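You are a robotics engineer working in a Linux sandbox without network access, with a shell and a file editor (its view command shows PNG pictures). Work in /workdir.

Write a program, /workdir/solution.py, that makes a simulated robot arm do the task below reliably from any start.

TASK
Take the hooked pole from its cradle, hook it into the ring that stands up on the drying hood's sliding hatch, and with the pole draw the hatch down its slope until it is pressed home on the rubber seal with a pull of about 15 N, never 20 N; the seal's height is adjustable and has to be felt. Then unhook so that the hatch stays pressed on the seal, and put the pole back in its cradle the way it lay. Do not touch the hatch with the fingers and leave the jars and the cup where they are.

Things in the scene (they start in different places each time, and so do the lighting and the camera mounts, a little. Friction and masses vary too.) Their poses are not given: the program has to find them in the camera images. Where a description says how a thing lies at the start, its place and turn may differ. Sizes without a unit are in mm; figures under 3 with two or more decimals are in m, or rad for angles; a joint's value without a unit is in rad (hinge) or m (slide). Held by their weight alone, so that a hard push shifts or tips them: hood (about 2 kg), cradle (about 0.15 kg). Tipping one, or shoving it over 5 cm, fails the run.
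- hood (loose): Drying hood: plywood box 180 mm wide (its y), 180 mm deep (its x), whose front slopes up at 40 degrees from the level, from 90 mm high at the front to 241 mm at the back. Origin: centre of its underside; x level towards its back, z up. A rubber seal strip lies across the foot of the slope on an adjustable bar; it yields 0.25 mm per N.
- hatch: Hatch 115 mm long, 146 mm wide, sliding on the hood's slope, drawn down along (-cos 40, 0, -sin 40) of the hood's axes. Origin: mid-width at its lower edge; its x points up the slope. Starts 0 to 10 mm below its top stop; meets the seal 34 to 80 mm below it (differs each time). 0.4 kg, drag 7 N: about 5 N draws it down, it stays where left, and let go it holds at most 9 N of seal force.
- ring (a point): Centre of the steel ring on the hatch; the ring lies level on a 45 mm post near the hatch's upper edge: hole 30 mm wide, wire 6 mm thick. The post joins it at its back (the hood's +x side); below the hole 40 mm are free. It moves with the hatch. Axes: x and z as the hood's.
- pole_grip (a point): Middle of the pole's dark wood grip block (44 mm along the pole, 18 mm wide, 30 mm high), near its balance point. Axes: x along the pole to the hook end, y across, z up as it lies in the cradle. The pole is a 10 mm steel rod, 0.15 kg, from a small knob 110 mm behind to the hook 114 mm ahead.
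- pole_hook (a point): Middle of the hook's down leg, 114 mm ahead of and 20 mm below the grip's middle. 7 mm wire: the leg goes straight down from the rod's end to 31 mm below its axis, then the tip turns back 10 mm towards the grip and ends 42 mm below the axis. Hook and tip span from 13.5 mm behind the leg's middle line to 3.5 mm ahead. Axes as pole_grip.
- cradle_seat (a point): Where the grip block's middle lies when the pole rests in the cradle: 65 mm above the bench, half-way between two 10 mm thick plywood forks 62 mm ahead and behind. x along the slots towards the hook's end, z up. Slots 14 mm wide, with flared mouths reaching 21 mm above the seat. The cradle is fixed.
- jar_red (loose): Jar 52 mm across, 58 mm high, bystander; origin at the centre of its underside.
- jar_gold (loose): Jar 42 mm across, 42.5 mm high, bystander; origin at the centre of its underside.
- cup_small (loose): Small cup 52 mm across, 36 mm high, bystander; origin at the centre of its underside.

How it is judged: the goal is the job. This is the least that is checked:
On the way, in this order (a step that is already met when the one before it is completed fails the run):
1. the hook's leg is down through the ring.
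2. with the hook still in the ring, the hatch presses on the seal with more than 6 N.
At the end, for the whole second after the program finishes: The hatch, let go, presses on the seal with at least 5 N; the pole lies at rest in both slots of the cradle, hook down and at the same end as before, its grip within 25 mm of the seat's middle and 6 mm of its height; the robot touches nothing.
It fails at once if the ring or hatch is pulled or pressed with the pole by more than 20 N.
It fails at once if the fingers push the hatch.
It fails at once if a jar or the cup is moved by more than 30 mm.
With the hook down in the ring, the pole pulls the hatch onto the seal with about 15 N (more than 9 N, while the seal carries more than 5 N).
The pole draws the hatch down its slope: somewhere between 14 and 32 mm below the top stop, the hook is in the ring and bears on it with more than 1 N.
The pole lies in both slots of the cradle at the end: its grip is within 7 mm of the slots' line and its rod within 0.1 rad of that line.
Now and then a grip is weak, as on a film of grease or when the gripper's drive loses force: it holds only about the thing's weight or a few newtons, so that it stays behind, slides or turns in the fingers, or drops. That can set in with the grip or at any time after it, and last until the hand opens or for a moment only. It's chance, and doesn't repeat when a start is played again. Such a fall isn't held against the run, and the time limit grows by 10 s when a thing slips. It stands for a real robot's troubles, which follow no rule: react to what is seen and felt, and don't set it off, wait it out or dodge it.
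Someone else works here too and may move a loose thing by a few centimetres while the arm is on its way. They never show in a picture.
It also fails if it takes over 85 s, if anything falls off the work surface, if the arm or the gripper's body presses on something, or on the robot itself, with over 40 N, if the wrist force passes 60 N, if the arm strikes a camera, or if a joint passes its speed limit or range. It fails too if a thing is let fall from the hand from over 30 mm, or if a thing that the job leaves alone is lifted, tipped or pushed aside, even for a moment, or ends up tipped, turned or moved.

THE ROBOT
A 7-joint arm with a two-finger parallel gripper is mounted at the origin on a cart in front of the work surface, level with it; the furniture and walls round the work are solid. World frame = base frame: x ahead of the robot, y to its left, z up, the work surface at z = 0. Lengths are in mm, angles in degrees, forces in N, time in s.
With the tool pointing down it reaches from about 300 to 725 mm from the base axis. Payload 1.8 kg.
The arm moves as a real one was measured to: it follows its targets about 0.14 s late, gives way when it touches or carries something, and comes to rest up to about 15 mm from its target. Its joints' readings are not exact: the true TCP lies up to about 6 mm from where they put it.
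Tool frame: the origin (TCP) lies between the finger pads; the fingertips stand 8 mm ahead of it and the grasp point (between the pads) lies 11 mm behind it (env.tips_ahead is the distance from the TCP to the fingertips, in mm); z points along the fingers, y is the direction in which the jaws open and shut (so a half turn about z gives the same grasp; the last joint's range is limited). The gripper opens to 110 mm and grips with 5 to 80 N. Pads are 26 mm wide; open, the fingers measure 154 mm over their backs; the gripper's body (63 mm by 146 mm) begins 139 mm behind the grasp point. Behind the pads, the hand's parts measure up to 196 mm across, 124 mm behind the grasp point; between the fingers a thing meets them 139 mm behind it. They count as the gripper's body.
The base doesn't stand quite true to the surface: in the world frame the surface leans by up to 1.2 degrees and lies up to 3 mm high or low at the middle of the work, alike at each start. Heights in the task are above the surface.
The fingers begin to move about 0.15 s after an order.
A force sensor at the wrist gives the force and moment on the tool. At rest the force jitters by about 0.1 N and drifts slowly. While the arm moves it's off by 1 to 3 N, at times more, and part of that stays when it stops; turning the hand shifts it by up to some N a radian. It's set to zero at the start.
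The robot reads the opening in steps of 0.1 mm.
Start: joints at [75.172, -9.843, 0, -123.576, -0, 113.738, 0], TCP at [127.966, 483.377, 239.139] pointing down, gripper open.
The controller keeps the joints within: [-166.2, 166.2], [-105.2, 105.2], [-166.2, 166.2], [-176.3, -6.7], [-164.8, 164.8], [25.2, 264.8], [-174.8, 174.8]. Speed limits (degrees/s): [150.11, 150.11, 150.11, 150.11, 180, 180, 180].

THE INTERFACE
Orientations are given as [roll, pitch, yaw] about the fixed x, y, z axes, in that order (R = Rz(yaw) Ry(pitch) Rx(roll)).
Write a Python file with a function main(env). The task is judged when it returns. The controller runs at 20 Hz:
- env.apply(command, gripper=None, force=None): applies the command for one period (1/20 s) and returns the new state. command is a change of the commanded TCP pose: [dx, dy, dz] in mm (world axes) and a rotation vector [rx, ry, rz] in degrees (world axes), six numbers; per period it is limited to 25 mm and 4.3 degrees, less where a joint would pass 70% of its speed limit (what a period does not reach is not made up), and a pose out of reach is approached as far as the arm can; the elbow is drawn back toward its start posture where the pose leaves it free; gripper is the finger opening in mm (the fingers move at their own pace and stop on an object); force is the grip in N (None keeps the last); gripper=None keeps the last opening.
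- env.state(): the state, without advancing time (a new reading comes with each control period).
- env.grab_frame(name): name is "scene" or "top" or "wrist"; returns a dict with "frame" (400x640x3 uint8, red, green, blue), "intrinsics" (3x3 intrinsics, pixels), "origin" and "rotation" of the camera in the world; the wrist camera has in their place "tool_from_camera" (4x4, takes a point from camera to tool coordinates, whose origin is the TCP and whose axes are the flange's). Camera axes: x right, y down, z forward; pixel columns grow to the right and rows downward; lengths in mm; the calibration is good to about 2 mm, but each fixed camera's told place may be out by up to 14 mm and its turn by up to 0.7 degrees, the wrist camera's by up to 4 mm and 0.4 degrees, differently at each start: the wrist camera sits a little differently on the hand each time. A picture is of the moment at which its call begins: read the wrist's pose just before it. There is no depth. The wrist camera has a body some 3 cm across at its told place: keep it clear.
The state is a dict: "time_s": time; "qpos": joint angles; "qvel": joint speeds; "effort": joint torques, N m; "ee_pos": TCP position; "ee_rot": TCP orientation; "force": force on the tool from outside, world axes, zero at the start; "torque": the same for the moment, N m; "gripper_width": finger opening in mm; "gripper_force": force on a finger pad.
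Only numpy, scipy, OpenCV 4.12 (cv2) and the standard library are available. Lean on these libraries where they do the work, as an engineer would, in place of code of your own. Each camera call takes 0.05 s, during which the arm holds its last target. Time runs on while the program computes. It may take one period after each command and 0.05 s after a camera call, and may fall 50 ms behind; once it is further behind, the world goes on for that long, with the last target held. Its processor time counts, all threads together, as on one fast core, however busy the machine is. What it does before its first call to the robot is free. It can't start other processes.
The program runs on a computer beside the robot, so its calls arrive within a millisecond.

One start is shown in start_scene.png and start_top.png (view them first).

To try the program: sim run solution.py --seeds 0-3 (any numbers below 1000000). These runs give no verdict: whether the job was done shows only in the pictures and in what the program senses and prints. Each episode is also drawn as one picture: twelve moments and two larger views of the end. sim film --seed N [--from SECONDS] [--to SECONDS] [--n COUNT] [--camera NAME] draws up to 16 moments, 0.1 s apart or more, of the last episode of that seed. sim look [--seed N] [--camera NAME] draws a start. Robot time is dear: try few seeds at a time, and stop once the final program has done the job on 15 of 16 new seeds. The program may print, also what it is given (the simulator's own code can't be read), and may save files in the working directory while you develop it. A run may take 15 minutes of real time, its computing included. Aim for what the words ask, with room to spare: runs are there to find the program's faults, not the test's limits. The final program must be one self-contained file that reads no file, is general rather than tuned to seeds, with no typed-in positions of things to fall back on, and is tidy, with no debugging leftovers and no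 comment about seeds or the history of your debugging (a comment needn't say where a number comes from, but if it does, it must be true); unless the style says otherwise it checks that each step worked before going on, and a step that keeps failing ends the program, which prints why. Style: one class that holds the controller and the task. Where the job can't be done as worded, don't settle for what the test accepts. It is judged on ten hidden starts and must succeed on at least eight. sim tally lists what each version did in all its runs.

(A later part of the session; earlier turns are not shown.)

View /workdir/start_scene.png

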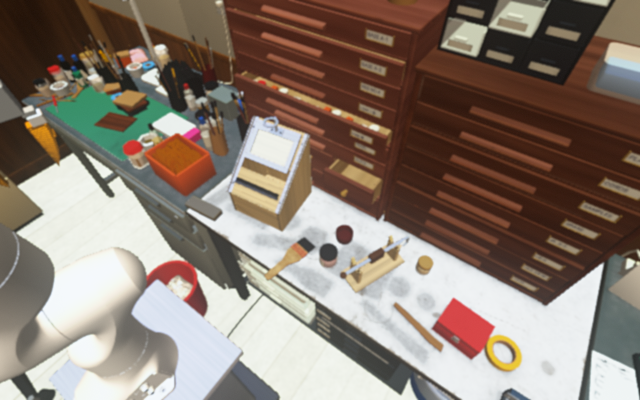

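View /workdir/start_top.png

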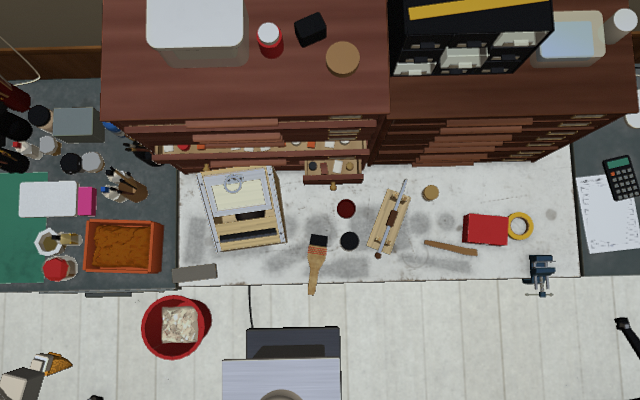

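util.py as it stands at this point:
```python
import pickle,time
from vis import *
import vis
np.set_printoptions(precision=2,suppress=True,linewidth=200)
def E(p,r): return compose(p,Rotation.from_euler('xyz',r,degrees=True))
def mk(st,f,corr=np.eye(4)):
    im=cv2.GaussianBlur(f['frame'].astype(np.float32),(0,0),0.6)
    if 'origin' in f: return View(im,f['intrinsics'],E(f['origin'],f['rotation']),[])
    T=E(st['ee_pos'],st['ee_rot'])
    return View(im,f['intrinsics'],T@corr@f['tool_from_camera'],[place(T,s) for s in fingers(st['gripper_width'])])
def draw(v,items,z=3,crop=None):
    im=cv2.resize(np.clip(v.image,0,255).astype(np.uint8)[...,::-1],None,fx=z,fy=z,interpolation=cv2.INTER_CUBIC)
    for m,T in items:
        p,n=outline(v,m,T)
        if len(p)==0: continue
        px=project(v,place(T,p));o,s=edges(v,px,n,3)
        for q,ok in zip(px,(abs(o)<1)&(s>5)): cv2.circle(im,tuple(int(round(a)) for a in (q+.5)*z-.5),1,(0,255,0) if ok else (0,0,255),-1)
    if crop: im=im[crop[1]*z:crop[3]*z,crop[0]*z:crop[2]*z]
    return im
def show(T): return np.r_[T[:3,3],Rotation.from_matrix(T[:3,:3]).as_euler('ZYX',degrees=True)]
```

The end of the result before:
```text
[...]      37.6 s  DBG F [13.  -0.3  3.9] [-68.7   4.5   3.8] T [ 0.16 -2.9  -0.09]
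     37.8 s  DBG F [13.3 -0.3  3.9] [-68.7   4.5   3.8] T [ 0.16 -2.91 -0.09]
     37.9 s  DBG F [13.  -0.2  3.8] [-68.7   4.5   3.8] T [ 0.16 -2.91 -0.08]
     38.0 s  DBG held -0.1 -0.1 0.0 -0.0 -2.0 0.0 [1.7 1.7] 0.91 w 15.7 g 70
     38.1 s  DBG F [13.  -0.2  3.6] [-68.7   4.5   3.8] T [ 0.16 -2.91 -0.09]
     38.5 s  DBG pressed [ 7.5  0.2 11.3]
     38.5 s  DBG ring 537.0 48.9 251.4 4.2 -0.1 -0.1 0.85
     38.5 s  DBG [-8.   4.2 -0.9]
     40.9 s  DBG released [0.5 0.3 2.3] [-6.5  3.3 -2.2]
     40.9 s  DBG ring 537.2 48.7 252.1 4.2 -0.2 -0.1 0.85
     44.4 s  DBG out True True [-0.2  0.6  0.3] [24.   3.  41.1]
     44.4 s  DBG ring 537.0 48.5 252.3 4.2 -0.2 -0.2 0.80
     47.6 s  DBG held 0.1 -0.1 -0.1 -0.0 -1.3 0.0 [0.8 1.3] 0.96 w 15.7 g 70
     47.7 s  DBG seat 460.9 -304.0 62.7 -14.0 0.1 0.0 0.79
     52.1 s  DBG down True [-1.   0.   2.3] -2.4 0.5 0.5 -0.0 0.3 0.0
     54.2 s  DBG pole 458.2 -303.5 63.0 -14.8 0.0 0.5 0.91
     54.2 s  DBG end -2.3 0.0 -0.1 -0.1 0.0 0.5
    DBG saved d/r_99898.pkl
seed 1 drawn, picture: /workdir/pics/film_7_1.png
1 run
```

```bash
cd /workdir; cat > t3.py <<'E'
from util import *
import sys
log,fr=pickle.load(open(sys.argv[1],'rb'))
C=E(fr[0][1]['ee_pos'],fr[0][1]['ee_rot'])
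a,b,n=map(float,sys.argv[2:5])
for i,(s,c,k) in enumerate(log):
    C=advanced(C,c)
    if a<s['time_s']<b and i%n==0: print('%.2f'%s['time_s'],s['ee_pos'].round(1),gap(C,E(s['ee_pos'],s['ee_rot'])).round(1),s['force'].round(1),s['effort'].round(1),s['qpos'].round(1))
E
python3 t3.py d/r_99898.pkl 19 42 7; python3 t3.py d/r_99898.pkl 4 9.3 3 | cut -c1-110
```

View /workdir/pics/film_7_1.png

```text
19.08 [485.6  45.4 226.2] [ 8.5  5.9 10.2  1.1 -1.2  0.3] [-0.4 -0.4 -1.8] [ 0.9 -8.4 -4.8 26.   1.   4.8 -0.2] [  -5.2  -40.    19.5 -170.4   31.7  170.4  -18.2]
19.43 [487.4  45.5 229.1] [ 7.4  5.6  9.6  0.6 -1.   0.8] [-0.4 -0.  -1.7] [ 1.  -8.5 -4.8 25.9  0.7  4.6 -0.4] [  -5.   -40.    19.1 -170.1   31.7  170.4  -18.2]
19.78 [487.8  45.6 229.8] [ 6.9  5.5  8.9  0.6 -1.   0.8] [-0.6 -0.2 -1.7] [ 1.  -8.6 -4.7 26.   0.6  4.6 -0.4] [  -5.   -40.    19.1 -170.1   31.7  170.4  -18.2]
20.13 [487.8  45.8 229.8] [ 8.8  5.2  5.7  0.4 -0.8  0.9] [-0.9 -0.  -1.6] [ 1.1 -7.7 -4.8 25.8  0.6  4.8 -0.5] [  -4.9  -40.    19.  -170.1   31.7  170.4  -18.4]
20.48 [488.3  45.6 227. ] [10.9  5.1  5.3  0.4 -0.9  0.7] [-0.4 -0.  -2.1] [ 1.1 -8.  -4.7 26.   0.6  4.9 -0.4] [  -4.8  -39.3   18.8 -170.1   31.7  170.9  -18.8]
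20.83 [491.3  45.6 223.9] [11.2  5.3  5.6  0.5 -0.9  0.7] [-0.7 -0.5 -1.3] [ 1.  -8.7 -4.6 25.8  0.6  4.9 -0.4] [  -4.7  -38.    18.7 -169.8   31.7  171.9  -19. ]
21.18 [494.4  45.9 221. ] [10.9  5.   5.3  0.5 -1.   0.6] [-0.6 -0.  -2.2] [ 1.  -9.3 -4.4 25.7  0.7  4.9 -0.4] [  -4.4  -36.7   18.5 -169.5   31.7  172.9  -19.1]
21.53 [497.4  45.9 220.6] [ 7.6  5.   2.3  0.6 -0.5  0.6] [-3.1  0.   0.4] [ 1.  -8.9 -4.1 24.8  0.9  4.5 -0.4] [  -4.1  -35.8   18.2 -169.3   31.7  174.1  -19.2]
21.93 [497.4  46.2 220.6] [ 3.1  4.5 -1.2  0.4 -0.2  0.6] [-2.4 -0.1  0.3] [ 1.1 -8.8 -4.  23.6  0.9  4.2 -0.4] [  -4.   -35.8   18.1 -169.3   31.9  174.1  -19.2]
22.33 [497.1  46.5 220.3] [-1.   3.9 -4.4  0.2  0.1  0.7] [-2.3 -0.2  1.3] [ 1.1 -8.7 -3.8 22.6  0.9  3.9 -0.5] [  -3.9  -35.8   18.1 -169.4   32.   174.1  -19.2]
22.68 [495.6  47.8 218.3] [-4.2  2.3 -5.5  0.1  0.2  0.5] [-2.4 -0.   2.4] [ 0.8 -9.  -3.6 22.   1.   3.9 -0.4] [  -3.7  -35.8   18.1 -169.6   32.   174.1  -19.3]
23.08 [494.2  48.6 216.6] [-7.7  1.5 -6.6 -0.   0.2  0.2] [-1.7  0.8  2.9] [ 0.8 -9.3 -3.  21.   1.   3.6 -0.3] [  -3.4  -35.8   18.1 -169.8   32.2  174.3  -19.3]
23.48 [493.4  48.6 215.4] [-11.8   1.3  -8.3  -0.    0.5   0.2] [-1.3  0.1  3.5] [ 0.8 -9.5 -2.8 20.3  0.9  3.3 -0.2] [  -3.3  -35.8   18.5 -170.2   32.5  174.8  -19.3]
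23.88 [491.2  48.7 214.3] [-14.5   1.1 -10.    0.1   0.7   0.1] [1.2 0.4 3.5] [ 0.9 -9.1 -2.8 19.5  1.   3.  -0.2] [  -3.3  -36.2   18.8 -170.6   32.8  174.9  -19.3]
24.28 [488.4  48.6 212.3] [-16.2   1.  -11.4   0.1   0.9   0.2] [1.4 0.2 4. ] [ 1.  -9.  -2.9 19.3  1.1  2.8 -0.2] [  -3.3  -36.5   19.  -171.    33.2  174.9  -19.3]
24.68 [483.6  48.7 208.7] [-15.8   0.8 -11.3  -0.1   0.8   0.4] [1.5 0.6 3.6] [ 1.  -8.5 -2.8 19.2  1.   2.9 -0.3] [  -2.9  -37.1   19.2 -171.8   33.8  174.9  -19.3]
25.08 [478.8  48.5 204.7] [-15.3   0.8 -10.9  -0.3   0.7   0.7] [1.9 0.4 3.9] [ 1.1 -8.3 -2.8 19.2  1.   2.9 -0.4] [  -2.5  -37.5   19.5 -172.7   35.1  175.3  -19.9]
25.48 [474.1  48.2 200.7] [-15.    1.  -10.4  -0.4   0.6   0.8] [ 1.4 -0.6  3.1] [ 1.2 -8.  -2.7 19.2  0.8  2.9 -0.5] [  -2.4  -37.9   20.6 -173.4   38.5  175.5  -22.2]
25.83 [469.5  49.2 197. ] [-14.6  -0.6 -10.3  -0.9   0.7   0.8] [ 2.  -1.1  3.8] [ 0.5 -7.7 -2.4 19.1  0.5  2.7 -0.6] [  -2.4  -38.3   22.2 -173.9   43.5  175.7  -25.4]
26.23 [464.2  51.3 192.9] [-13.4  -3.5  -9.9  -1.2   0.9   0.8] [ 2.4 -1.7  2.6] [-0.2 -7.3 -2.6 19.   0.4  2.4 -0.6] [  -2.8  -38.8   24.9 -174.3   49.3  175.7  -28.9]
26.63 [460.6  50.1 189.4] [-13.8  -3.2 -10.3  -0.7   1.3   0.8] [ 1.7 -1.1  3.1] [-0.4 -6.8 -3.3 18.5  0.4  2.  -0.5] [  -4.   -39.1   27.9 -174.5   54.3  175.6  -32.1]
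27.03 [456.5  49.8 186.3] [-14.   -3.4 -10.8  -0.6   1.3   0.7] [ 1.5 -0.3  3.6] [-0.5 -6.3 -3.7 18.1  0.4  1.9 -0.6] [  -5.3  -39.9   30.2 -174.5   59.   174.5  -35.4]
27.43 [451.8  49.4 182.8] [-13.5  -3.6 -10.9  -0.6   1.2   0.7] [ 3.1 -0.5  3.3] [-0.6 -5.3 -4.2 17.6  0.4  1.8 -0.6] [  -7.2  -41.    33.3 -174.5   64.6  173.   -39. ]
27.83 [449.   47.6 182.6] [-14.5  -2.3 -14.7  -0.3   1.7   0.9] [ 5.6 -0.2  4.3] [-0.4 -3.7 -4.9 16.7  0.4  1.4 -0.5] [  -9.4  -42.6   36.7 -174.5   69.7  171.5  -42.4]
28.23 [447.1  47.4 182.2] [-15.2  -2.5 -17.7  -0.1   2.2   0.8] [ 6.2 -0.1  4.8] [-0.6 -2.6 -5.3 16.2  0.4  1.2 -0.5] [ -10.9  -43.8   38.5 -174.5   72.4  169.9  -44.3]
28.63 [445.7  47.2 181.8] [-16.   -2.6 -20.3  -0.    2.5   0.8] [ 6.  -0.1  5.8] [-0.6 -1.5 -5.6 15.6  0.5  1.  -0.5] [ -12.4  -44.9   40.1 -174.5   74.2  168.4  -45.3]
28.98 [444.7  47.4 181.6] [-17.2  -3.  -22.5  -0.    2.8   0.8] [6.3 0.2 6.5] [-0.7 -0.7 -5.9 15.   0.4  0.8 -0.5] [ -13.9  -46.    41.7 -174.4   75.6  166.8  -46. ]
29.38 [443.8  47.3 181.5] [-18.2  -3.1 -24.3  -0.1   3.    0.9] [6.3 0.2 7.3] [-0.7  0.3 -6.2 14.5  0.4  0.6 -0.5] [ -15.8  -47.5   43.7 -174.3   77.2  164.8  -46.7]
29.78 [442.7  47.3 181.3] [-18.9  -3.2 -25.8  -0.1   3.2   0.9] [6.3 0.  7.7] [-0.6  1.4 -6.7 14.   0.4  0.5 -0.5] [ -18.   -49.4   46.  -174.3   79.   162.3  -47.5]
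30.18 [441.6  47.4 181.2] [-19.5  -3.5 -26.9  -0.2   3.4   1. ] [ 6.1 -0.1  8. ] [-0.5  2.6 -7.2 13.4  0.3  0.2 -0.5] [ -20.6  -51.9   48.6 -174.2   81.1  159.2  -48.3]
30.58 [440.4  47.4 181. ] [-20.   -3.9 -27.7  -0.4   3.5   1.1] [ 7.  -0.3  8.8] [-0.3  4.2 -8.  12.6  0.2  0.  -0.5] [ -24.2  -55.9   52.3 -174.2   83.8  154.4  -49.1]
30.98 [439.3  48.2 180.5] [-20.2  -5.  -27.7  -0.9   3.6   1.2] [ 6.4 -2.1  9. ] [ 0.2  6.5 -9.  11.5 -0.1 -0.2 -0.7] [ -29.3  -62.4   57.1 -174.2   87.8  146.7  -49.8]
31.38 [438.9  46.1 180.9] [-21.4  -3.4 -29.1   0.3   3.7   0.9] [ 5.8 -0.8  7.9] [ -0.1   7.9 -10.8   9.8   0.3   0.4  -0.4] [ -32.2  -67.    60.1 -174.2   89.1  142.1  -49.9]
31.78 [439.1  46.8 180.5] [-23.7  -4.5 -29.8   0.2   3.8   1.1] [5.5 0.  8.8] [ -0.3   8.  -10.9   9.5   0.1   0.3  -0.5] [ -32.3  -66.9   60.1 -174.2   89.6  141.9  -49.9]
32.13 [439.1  46.8 180.4] [-25.7  -4.8 -30.2   0.2   3.9   1.1] [5.8 0.  9. ] [ -0.4   8.1 -11.    9.5   0.1   0.2  -0.5] [ -32.4  -67.    60.1 -174.2   89.7  141.7  -49.9]
32.53 [439.   46.8 180.5] [-27.4  -4.9 -30.7   0.2   3.9   1.1] [6.2 0.2 9.1] [ -0.4   8.3 -10.9   9.4   0.1   0.1  -0.5] [ -32.6  -67.2   60.1 -174.2   89.7  141.4  -50. ]
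32.93 [438.8  46.8 180.6] [-28.8  -5.1 -31.2   0.1   3.9   1.1] [6.6 0.1 9.3] [ -0.4   8.3 -10.8   9.4   0.1   0.1  -0.5] [ -32.7  -67.4   60.1 -174.2   89.7  141.1  -50. ]
33.33 [438.7  46.9 180.6] [-30.1  -5.4 -31.5   0.    3.8   1.1] [6.7 0.  9.1] [ -0.4   8.3 -10.5   9.5   0.    0.2  -0.5] [ -32.8  -67.6   60.1 -174.2   89.7  140.9  -50. ]
33.73 [438.7  46.9 180.7] [-31.5  -5.6 -32.   -0.1   3.8   1.1] [ 6.7 -0.1  8.9] [ -0.4   8.3 -10.3   9.5   0.1   0.1  -0.5] [ -32.9  -67.6   60.1 -174.2   89.7  140.8  -50. ]
34.13 [438.8  46.8 180.6] [-32.9  -5.8 -32.4  -0.1   3.8   1. ] [ 6.7 -0.2  9.1] [ -0.3   8.4 -10.4   9.4   0.1   0.1  -0.5] [ -32.9  -67.7   60.3 -174.2   89.8  140.8  -50. ]
34.53 [438.8  46.7 180.6] [-34.4  -6.  -32.7  -0.1   3.8   1. ] [ 6.7 -0.1  9.2] [ -0.3   8.5 -10.3   9.3   0.1   0.1  -0.4] [ -32.9  -67.8   60.4 -174.2   89.8  140.8  -50. ]
34.93 [438.8  46.7 180.5] [-35.7  -6.2 -32.9  -0.1   3.8   1. ] [ 6.6 -0.2  9.3] [ -0.4   8.5 -10.4   9.2   0.    0.1  -0.4] [ -32.9  -67.8   60.4 -174.2   89.8  140.7  -50. ]
35.28 [438.8  46.7 180.5] [-37.   -6.5 -33.2  -0.1   3.8   1. ] [ 6.8 -0.   9.4] [ -0.4   8.5 -10.3   9.3   0.    0.1  -0.4] [ -33.   -67.8   60.4 -174.2   89.8  140.6  -50. ]
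35.68 [438.7  46.7 180.5] [-38.3  -6.7 -33.3  -0.    3.8   0.9] [ 6.6 -0.   9.6] [ -0.4   8.5 -10.3   9.2   0.    0.   -0.4] [ -33.   -67.9   60.4 -174.2   89.8  140.6  -50. ]
36.08 [438.7  46.7 180.5] [-39.5  -6.8 -33.4  -0.    3.8   0.9] [ 6.9 -0.1  9.5] [ -0.4   8.5 -10.3   9.2   0.    0.1  -0.4] [ -33.   -68.    60.4 -174.2   89.8  140.5  -50. ]
36.48 [438.7  46.7 180.6] [-40.8  -7.  -33.5   0.    3.8   0.9] [6.8 0.1 9.4] [ -0.5   8.6 -10.4   9.2  -0.    0.1  -0.3] [ -33.1  -68.    60.4 -174.2   89.8  140.4  -50. ]
36.88 [438.7  46.7 180.6] [-42.   -7.2 -33.6   0.    3.7   0.8] [ 6.8 -0.   9.5] [ -0.4   8.5 -10.4   9.1   0.    0.1  -0.3] [ -33.1  -68.1   60.5 -174.2   89.9  140.3  -50. ]
37.28 [438.7  46.7 180.6] [-43.3  -7.3 -33.7   0.1   3.7   0.8] [ 6.6 -0.   9.5] [ -0.4   8.6 -10.3   9.1  -0.    0.1  -0.3] [ -33.2  -68.2   60.5 -174.2   89.9  140.2  -50. ]
37.68 [438.7  46.7 180.5] [-44.5  -7.5 -33.8   0.1   3.7   0.7] [6.9 0.1 9.4] [ -0.5   8.6 -10.4   9.1   0.    0.1  -0.3] [ -33.2  -68.2   60.5 -174.2   89.9  140.2  -50. ]
38.08 [438.7  46.7 180.5] [-45.7  -7.7 -33.9   0.1   3.6   0.7] [6.8 0.1 9.5] [ -0.5   8.6 -10.4   9.1  -0.    0.1  -0.3] [ -33.2  -68.3   60.6 -174.2   89.9  140.1  -50. ]
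38.43 [438.7  46.7 180.5] [-46.2  -7.7 -33.9   0.1   3.6   0.7] [6.8 0.1 9.5] [ -0.4   8.6 -10.4   9.1  -0.    0.   -0.3] [ -33.2  -68.3   60.6 -174.2   90.   140.1  -50. ]
38.83 [438.7  46.7 180.6] [-43.3  -7.5 -29.7   0.1   3.6   0.7] [5.8 0.2 9.1] [ -0.7   8.4 -11.2  10.   -0.5   0.3  -0.3] [ -33.4  -68.4   60.6 -174.1   90.   139.9  -50. ]
39.18 [439.1  46.7 180.4] [-40.   -7.3 -23.1  -0.4   3.2   0.8] [3.1 0.3 8.2] [ -0.6   7.8 -12.3  11.3  -1.4   0.8  -0.3] [ -34.   -68.6   60.6 -173.9   90.   139.2  -50. ]
39.53 [439.   45.9 181. ] [-36.2  -6.2 -17.2  -0.3   2.4   0.5] [ 1.9 -0.1  6.4] [ -0.5   7.2 -12.9  12.4  -1.    1.2  -0.1] [ -34.4  -68.7   60.3 -173.7   89.1  138.6  -50. ]
39.88 [439.   45.6 181.4] [-32.2  -5.6 -11.4  -0.3   1.5   0.3] [ 0.8 -0.2  4.6] [ -0.6   6.5 -13.5  13.4  -0.8   1.7  -0.1] [ -34.6  -68.7   60.  -173.5   88.5  138.3  -50. ]
40.23 [439.2  45.5 181.7] [-28.3  -5.3  -5.7  -0.2   0.7   0. ] [0.3 0.2 3.1] [ -0.6   5.9 -14.   14.4  -0.6   2.2   0. ] [ -34.7  -68.7   59.9 -173.5   88.4  138.2  -50. ]
40.58 [439.5  45.6 181.9] [-24.2  -5.   -0.4  -0.3  -0.1  -0.2] [ 0.1 -0.   1.1] [ -0.7   5.4 -14.4  15.2  -0.3   2.7   0. ] [ -34.9  -68.7   59.9 -173.4   88.4  138.1  -50. ]
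40.98 [439.8  45.8 182. ] [-23.1  -5.1   1.2  -0.4  -0.4  -0.2] [-0.   0.1  0.5] [ -0.7   5.3 -14.5  15.5  -0.1   2.9   0. ] [ -35.   -68.7   59.9 -173.3   88.4  138.   -50. ]
41.33 [439.5  45.4 182.5] [-23.7  -7.    7.3  -0.4  -1.   -0.1] [ 0.2  0.3 -0.2] [ -0.6   4.4 -15.4  15.6  -0.1   3.1   0. ] [ -35.   -68.8   59.7 -173.3   88.1  137.9  -50. ]
41.68 [438.9  43.9 188.9] [-24.2  -9.2  11.9  -0.6  -2.1  -0.4] [-1.2  0.6 -1.9] [ -0.1   3.8 -15.3  15.6   0.1   3.4   0. ] [ -35.   -69.4   57.8 -173.3   86.3  136.9  -50. ]
4.03 [ 433.5 -285.5  139.1] [-0.7  3.9  6.9  1.2 -0.7  0.3] [-1.2  0.3 -0.1] [ -2.1 -29.7   0.2  24.5   1.5   
4.28 [ 433.4 -285.   139.2] [-0.6  3.3  6.9  1.2 -0.7  0.3] [-0.6  0.4 -0.3] [ -2.3 -30.2   0.2  24.5   1.5   
4.43 [ 433.5 -284.8  139.2] [-0.7  3.1  6.8  1.1 -0.7  0.3] [-0.7  0.3 -0.2] [ -2.2 -30.3   0.1  24.5   1.5   
4.58 [ 433.6 -284.6  139.3] [ 0.5  1.9  3.4  1.1 -0.7  0.3] [-0.5  0.2  0. ] [ -2.2 -30.    0.1  24.2   1.5   
4.73 [ 434.1 -283.8  139.3] [ 4.9 -2.7 -5.4  0.8 -0.5  0.3] [-0.4  0.2  0.5] [ -2.2 -28.    0.1  23.8   1.5   
4.88 [ 435.8 -283.6  135.5] [ 11.6  -9.6 -15.9   0.4  -0.2   0.3] [-0.7  0.   1.1] [ -2.1 -26.9   0.1  24.2   
5.03 [ 440.9 -287.1  123.5] [ 14.3 -12.3 -16.4   0.3   0.    0.3] [-1.4 -0.1  1.1] [ -2.1 -29.3  -0.2  24.9   
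5.18 [ 446.9 -292.9  108.7] [ 13.6 -11.   -9.4   0.3  -0.2   0.3] [-0.4  0.2  0.7] [ -2.2 -32.8  -1.   24.9   
5.33 [ 452.3 -298.2   97.9] [10.9 -8.  -0.8  0.4 -0.7  0.2] [-1.  -0.2 -0.5] [ -2.4 -35.1  -1.5  24.7   1.5   
5.48 [ 456.  -301.7   94. ] [ 8.7 -5.7  4.   0.5 -1.   0.2] [-0.5  0.4 -0.4] [ -2.3 -35.6  -1.6  24.5   1.4   
5.63 [ 458.8 -303.5   95.4] [ 6.3 -4.2  4.   0.5 -0.9  0.2] [-0.3  0.7  0.1] [ -2.3 -35.3  -1.5  24.1   1.3   
5.78 [ 460.4 -304.5   96.6] [ 4.2 -2.9  3.3  0.5 -0.7  0.2] [-0.4  0.2 -0.1] [ -2.3 -35.6  -1.3  24.1   1.1   
5.93 [ 460.6 -304.3   96.5] [ 3.  -2.6  3.7  0.3 -0.6  0.2] [-0.7  0.2 -0. ] [ -2.2 -36.   -1.2  24.1   0.9   
6.08 [ 460.9 -303.7   96.2] [ 1.7 -2.8  4.3  0.1 -0.6  0.2] [-0.4  0.   0.3] [ -2.2 -36.4  -1.2  23.9   0.6   
6.23 [ 461.1 -303.1   96. ] [ 0.4 -3.3  4.9 -0.1 -0.5  0.2] [-0.9  0.5 -0.1] [ -2.3 -36.7  -1.2  23.8   0.4   
6.38 [ 461.3 -302.7   95.8] [-1.  -3.8  5.6 -0.4 -0.4  0.2] [-1.1  0.3 -0.2] [ -2.3 -37.1  -1.2  23.7   0.2   
6.53 [ 461.4 -302.5   95.6] [-2.3 -4.3  6.4 -0.6 -0.3  0.2] [-0.8  0.3 -0.1] [ -2.3 -37.4  -1.1  23.6  -0.2   
6.68 [ 461.1 -302.7   95.4] [-3.4 -4.4  7.2 -0.9 -0.2  0.1] [-0.9  0.  -0. ] [ -2.3 -37.8  -1.   23.6  -0.3   
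6.88 [ 460.3 -303.7   95.3] [-3.7 -3.6  7.7 -0.9 -0.3 -0.3] [-0.4  0.6 -0.2] [ -2.3 -38.1  -0.9  23.5  -0.2   
7.03 [ 460.1 -304.1   95.3] [-4.2 -2.9  5.2 -0.9 -0.3 -0.6] [-0.1  0.3 -0.1] [ -2.3 -37.8  -0.9  22.8  -0.2   
7.18 [ 460.5 -304.5   94.9] [-5.3 -2.  -1.1 -0.9 -0.2 -0.8] [-0.8  0.2 -0. ] [ -2.2 -36.5  -0.9  21.9  -0.2   
7.33 [ 459.9 -303.9   91.4] [-5.2 -2.3 -8.5 -0.8 -0.  -0.9] [-0.8 -0.2  0.8] [ -2.3 -35.   -0.8  21.7  -0.3   
7.48 [ 457.6 -302.1   83.8] [ -3.1  -4.1 -13.3  -0.8   0.2  -0.8] [-0.5  0.1  1. ] [ -2.3 -34.1  -0.7  21.9  -
7.63 [ 455.8 -301.2   72.8] [ -0.9  -5.3 -12.6  -0.7   0.2  -0.8] [-1.2  0.   0.1] [ -2.3 -34.9  -0.9  21.9  -
7.78 [ 455.3 -301.4   61.6] [ 0.3 -5.6 -8.1 -0.6  0.1 -0.9] [-0.9 -0.8  0.6] [ -2.4 -36.2  -0.9  21.9  -0.    
7.93 [ 455.5 -301.8   53.4] [ 1.2 -5.8 -2.6 -0.6 -0.1 -0.9] [-0.6 -0.4  0.2] [ -2.4 -37.   -0.9  22.2  -0.    
8.08 [ 455.4 -301.6   49.9] [ 2.5 -6.5  1.6 -0.6 -0.2 -0.9] [-0.7  0.3  0.1] [ -2.3 -37.1  -0.9  22.6  -0.1   
8.23 [ 455.7 -301.5   49.8] [ 3.5 -7.3  2.8 -0.6 -0.1 -0.9] [-0.5  0.5 -0. ] [ -2.3 -37.1  -0.8  23.   -0.1   
8.38 [ 456.4 -301.7   50.3] [ 3.9 -7.8  3.3 -0.6 -0.1 -0.8] [-0.8  0.2  0.6] [ -2.3 -37.   -0.8  23.   -0.2   
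8.53 [ 458.  -302.4   51.4] [ 3.  -7.6  2.9 -0.6  0.1 -0.8] [-1.   0.3  0.1] [ -2.4 -37.   -0.7  22.9  -0.3   
8.68 [ 459.3 -303.    52.3] [ 1.8 -7.2  2.1 -0.5  0.4 -0.8] [-0.6  0.3 -0.2] [ -2.4 -36.8  -0.7  22.9  -0.3   
8.83 [ 459.7 -303.3   52.7] [ 1.3 -6.9  1.7 -0.5  0.4 -0.8] [-0.7  0.3  0.2] [ -2.4 -36.8  -0.7  23.   -0.3   
8.98 [ 459.7 -303.3   52.7] [ 1.3 -6.9  1.8 -0.5  0.4 -0.8] [-0.9  0.5  0.3] [ -2.4 -36.9  -0.7  23.   -0.3   
9.13 [ 459.8 -303.3   52.7] [ 1.3 -6.9  1.8 -0.5  0.4 -0.8] [-1.   0.6  0.5] [ -2.3 -36.9  -0.6  22.9  -0.3   
9.28 [ 459.8 -303.3   52.7] [ 1.3 -6.9  1.8 -0.5  0.4 -0.8] [-1.1  0.8  0.9] [ -2.4 -36.9  -0.6  23.   -0.3
```

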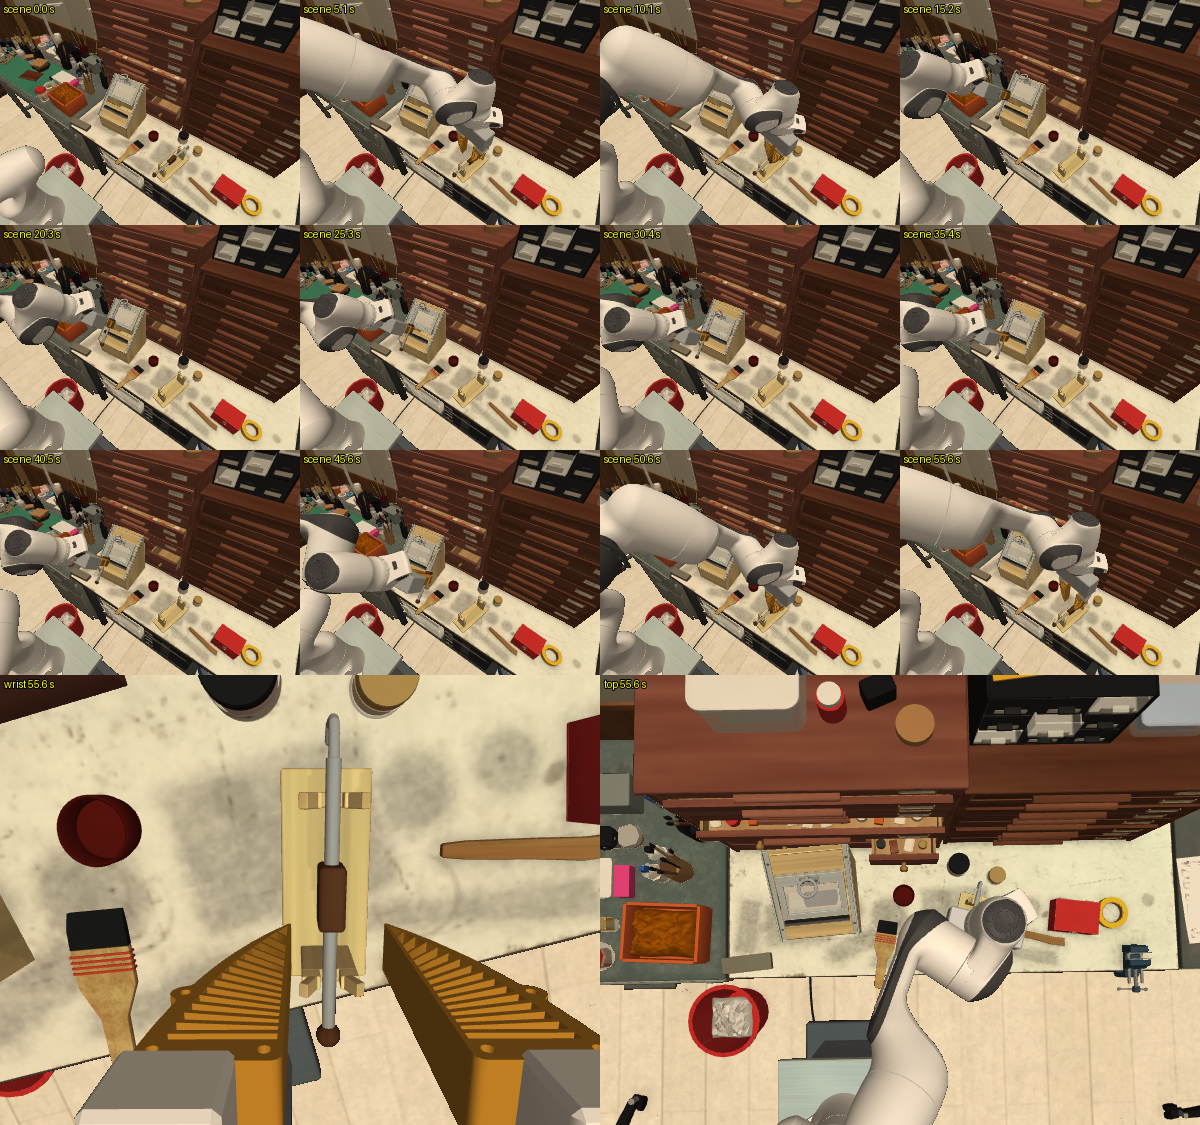

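```bash
cd /workdir; cat > fk.py <<'E'
from util import *
def fk(q):
    T=np.eye(4);out=[]
    for (a,d,al),t in zip([(0,333,0),(0,0,-90),(0,316,90),(82.5,0,90),(-82.5,384,-90),(0,0,90),(88,0,90)],q):
        T=T@pose((a,0,0),roll=al)@pose((0,0,d),yaw=t);out.append(T)
    return out
q0=np.array([75.172,-9.843,0,-123.576,0,113.738,0])
F=fk(q0)[-1];X=inv(F)@pose((127.966,483.377,239.139),75.172,roll=180);print(X)
for rx,ry,yaw,tr in ((585,52,4,65),(585,52,4,85),(560,52,4,85),(535,52,4,85),(530,150,15,85),(560,52,-10,85)):
  row=[]
  for hand in (20,23,26,30):
    ring=pose((rx,ry,287),yaw)@pose(tilt=40)@pose((-tr-7,0,-2))@pose(tilt=-40)
    T=ring@pose(tilt=hand+10)@pose((-108,0,20))@pose(tilt=-10)@inv(pose((0,0,-11),roll=180))
    r=least_squares(lambda q:np.r_[gap(T,fk(q)[-1]@X),q[2]*.01],[10,-30,0,-160,0,150,0]);row.append(r.x[3])
  print(rx,ry,tr,np.round(row))
E
python3 fk.py
cat vis.py task.py > p3.py; cat >> p3.py <<'E'

class T(HatchCloser):
    def step(self, target=None, trimmed=np.eye(3), **gripper):
        lag = gap(self.target, self.expected)
        self.expected = advanced(self.expected, self.a * lag)
        if target is not None: self.target = target
        error = gap(self.expected, self.tool())
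        w = 1 / (1 + (norm(lag[:3]) / 15) ** 2 + (norm(lag[3:]) / 3) ** 2)
        self.trim = self.trim + self.ki*w * error
        change = gap(advanced(self.target, self.trim+self.kp*error), self.command)
        change /= max(1.0, norm(change[:3]) / 24, norm(change[3:]) / 4)
        self.command = advanced(self.command, change)
        self.state = self.env.apply(change, **gripper)
def main(env):
    t=T(env);t.a,t.ki,t.kp=.33,.14,0
    t.move(pose((330,250,330),30,roll=180),pose((400,-200,300),0,roll=180),pose((450,-300,190),-10,roll=180),speed=400)
    B=pose((450,-300,190),-10,roll=180)
    for a,ki,kp in ((.33,.14,0),(.33,.2,1),(.33,.35,1),(.33,.3,2),(.33,.5,2),(.25,.35,1.5),(.4,.35,1.5)):
        t.a,t.ki,t.kp=a,ki,kp;print(a,ki,kp)
        for G in (shifted(B,(20,-15,-40)),shifted(B,(22,-13,-70))@pose(tilt=-10),shifted(B,(25,-10,-72))@pose(tilt=-10),B):
            t.move(G,speed=100);e=[]
            for i in range(22):
                t.step();g=gap(G,t.tool());e.append((norm(g[:3]),norm(g[3:])))
            e=np.array(e)[1::2];print('  ',' '.join('%.1f'%x for x in e[:,0]),'|',' '.join('%.1f'%x for x in e[:,1]),'| F',t.force().round(1))
E
sim run p3.py --seeds 1
```

```text
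[[  1.     0.    -0.     0.  ]
 [ -0.     1.    -0.    -0.  ]
 [  0.     0.     1.   340.29]
 [  0.     0.     0.     1.  ]]
585 52 65 [-162. -166. -169. -173.]
585 52 85 [-166. -169. -172. -176.]
560 52 85 [-170. -173. -176. -180.]
535 52 85 [-173. -177. -180. -184.]
530 150 85 [-171. -175. -178. -182.]
560 52 85 [-166. -169. -172. -175.]
seed 1: ran (56.35 s)
  peaks (forces smoothed over 0.04 s; joint_speed as a share of its limit): {'wrist_N': 2.55, 'joint_speed': 0.4}
  printed:
    0.33 0.14 0
       3.3 5.1 5.0 5.3 5.8 6.0 6.0 6.0 5.9 6.1 6.8 | 0.5 0.7 0.5 0.4 0.3 0.2 0.2 0.2 0.3 0.5 0.7 | F [-0.7  0.2  0.2]
       7.7 8.1 5.7 4.5 4.8 4.8 4.7 4.5 4.5 4.5 4.5 | 1.1 0.7 0.3 0.2 0.3 0.3 0.3 0.2 0.2 0.3 0.3 | F [-0.7  0.3 -0.2]
       5.4 4.3 2.8 1.3 0.4 1.0 1.3 1.2 1.1 1.1 1.1 | 0.4 0.5 0.5 0.5 0.4 0.4 0.3 0.4 0.4 0.4 0.4 | F [-0.6  0.3  0.4]
       3.4 2.7 2.5 2.5 2.5 2.5 2.5 2.4 2.0 1.3 0.5 | 0.4 0.2 0.1 0.1 0.1 0.0 0.0 0.0 0.1 0.1 0.2 | F [-0.3 -0.1  0.3]
    0.33 0.2 1
       1.3 2.0 1.9 1.8 1.8 1.7 1.6 1.3 1.1 1.1 1.1 | 0.4 0.4 0.4 0.4 0.4 0.4 0.4 0.3 0.3 0.3 0.3 | F [-0.3 -0.1  0.1]
       3.3 2.8 3.0 2.7 2.3 2.1 2.0 1.9 1.6 1.4 1.4 | 0.6 0.2 0.0 0.1 0.1 0.0 0.0 0.0 0.0 0.0 0.0 | F [-0.7  0.5 -0. ]
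       1.4 1.9 2.1 1.6 1.0 0.6 0.5 0.3 0.2 0.1 0.2 | 0.4 0.5 0.4 0.4 0.3 0.4 0.3 0.2 0.2 0.2 0.2 | F [-0.6 -0.  -0.1]
       1.6 1.3 1.0 0.8 0.8 0.8 0.8 0.8 0.8 0.8 0.8 | 0.3 0.2 0.2 0.1 0.1 0.1 0.1 0.1 0.1 0.0 0.0 | F [-0.7  0.3 -0.2]
    0.33 0.35 1
       4.6 4.6 3.1 1.0 1.0 1.1 1.0 1.0 1.0 1.0 0.9 | 0.2 0.2 0.2 0.2 0.3 0.3 0.2 0.2 0.2 0.2 0.1 | F [-0.2 -0.4 -0. ]
       6.0 4.6 4.2 4.1 3.8 3.2 2.3 1.1 1.0 1.6 1.6 | 0.5 0.2 0.2 0.2 0.1 0.0 0.0 0.0 0.1 0.1 0.1 | F [-0.8  0.6  0.1]
       0.8 1.3 1.6 1.4 1.3 1.2 1.0 0.8 0.7 0.7 0.7 | 0.4 0.5 0.5 0.4 0.2 0.1 0.1 0.1 0.1 0.1 0.1 | F [-0.5  0.4  0.2]
       0.6 0.2 0.2 0.2 0.2 0.2 0.2 0.2 0.3 0.3 0.3 | 0.2 0.1 0.1 0.0 0.0 0.0 0.0 0.0 0.0 0.0 0.0 | F [-0.2  0.2  0. ]
    0.33 0.3 2
       2.6 0.5 1.0 1.0 1.4 1.4 1.4 1.4 1.3 1.1 1.0 | 0.1 0.1 0.1 0.1 0.1 0.1 0.1 0.1 0.1 0.1 0.1 | F [-0.5 -0.   0.2]
       5.6 3.1 2.2 3.3 1.7 1.1 1.0 0.9 0.9 0.9 0.9 | 0.3 0.4 0.3 0.3 0.2 0.2 0.2 0.1 0.1 0.1 0.1 | F [-0.4  0.3 -0. ]
       2.2 1.5 1.5 1.4 1.3 1.3 1.3 1.3 1.1 1.1 1.1 | 0.2 0.4 0.4 0.3 0.2 0.2 0.2 0.1 0.1 0.1 0.1 | F [-0.4  0.2 -0. ]
       0.7 0.6 0.6 0.6 0.6 0.6 0.6 0.6 0.6 0.5 0.5 | 0.2 0.1 0.1 0.1 0.1 0.1 0.1 0.1 0.0 0.0 0.0 | F [-0.8  0.2  0.1]
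    0.33 0.5 2
       3.5 4.5 4.5 3.6 3.2 2.1 0.9 1.9 1.2 0.4 0.6 | 0.2 0.4 0.1 0.4 0.1 0.2 0.3 0.1 0.1 0.1 0.2 | F [-0.5  0.1  0.5]
       7.3 3.9 4.0 4.7 2.2 2.6 2.4 1.2 2.2 0.4 0.6 | 0.2 0.3 0.3 0.2 0.3 0.2 0.1 0.2 0.3 0.1 0.2 | F [-0.7  0.2  0. ]
       1.7 3.0 1.8 0.7 1.3 1.0 0.5 0.4 0.3 0.2 0.3 | 0.3 0.6 0.2 0.1 0.2 0.1 0.1 0.0 0.1 0.1 0.1 | F [-0.4  0.4 -0. ]
       0.9 4.6 2.0 2.1 1.9 1.2 1.2 0.8 0.6 0.5 0.4 | 0.0 0.4 0.1 0.4 0.3 0.1 0.2 0.1 0.1 0.1 0.1 | F [-0.8  0.4  0.2]
    0.25 0.35 1.5
       6.6 3.9 1.3 2.6 2.1 1.9 2.0 2.0 1.9 1.4 1.0 | 0.2 0.2 0.2 0.2 0.1 0.1 0.1 0.1 0.1 0.1 0.0 | F [-0.6  0.2  0.5]
       5.1 5.1 3.5 2.4 2.9 2.0 1.6 1.6 1.6 1.4 1.2 | 0.9 0.7 0.5 0.3 0.3 0.2 0.1 0.1 0.1 0.1 0.1 | F [-0.4 -0.3  0. ]
       2.5 0.9 0.8 1.0 1.0 1.0 1.0 1.0 1.0 1.0 1.0 | 0.2 0.3 0.4 0.4 0.3 0.2 0.1 0.1 0.1 0.1 0.1 | F [-0.6 -0.1 -0. ]
       3.9 2.5 1.3 0.9 0.4 0.4 0.4 0.3 0.2 0.2 0.2 | 0.4 0.3 0.3 0.2 0.1 0.1 0.1 0.0 0.0 0.0 0.0 | F [-0.6  0.   0.1]
    0.4 0.35 1.5
       2.9 1.7 0.1 0.6 0.9 0.9 0.9 0.9 0.9 0.9 0.9 | 0.1 0.1 0.2 0.1 0.1 0.1 0.1 0.1 0.1 0.1 0.1 | F [-0.5  0.1  0.3]
       4.3 3.4 3.2 3.0 3.1 2.1 0.5 1.4 1.0 0.5 0.6 | 0.1 0.3 0.2 0.2 0.1 0.1 0.1 0.2 0.2 0.1 0.1 | F [-0.8  0.1 -0. ]
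       1.2 2.2 1.9 1.1 1.0 1.0 1.0 1.0 0.9 0.8 0.8 | 0.4 0.5 0.4 0.2 0.2 0.2 0.1 0.1 0.1 0.1 0.1 | F [-0.6  0.1  0.3]
       1.5 1.0 1.0 1.4 1.1 1.1 1.1 1.1 1.0 0.9 0.6 | 0.1 0.1 0.1 0.1 0.0 0.0 0.0 0.0 0.0 0.1 0.1 | F [-0.5  0.2  0.1]
seed 1 drawn, picture: /workdir/pics/film_8_1.png
1 run
```

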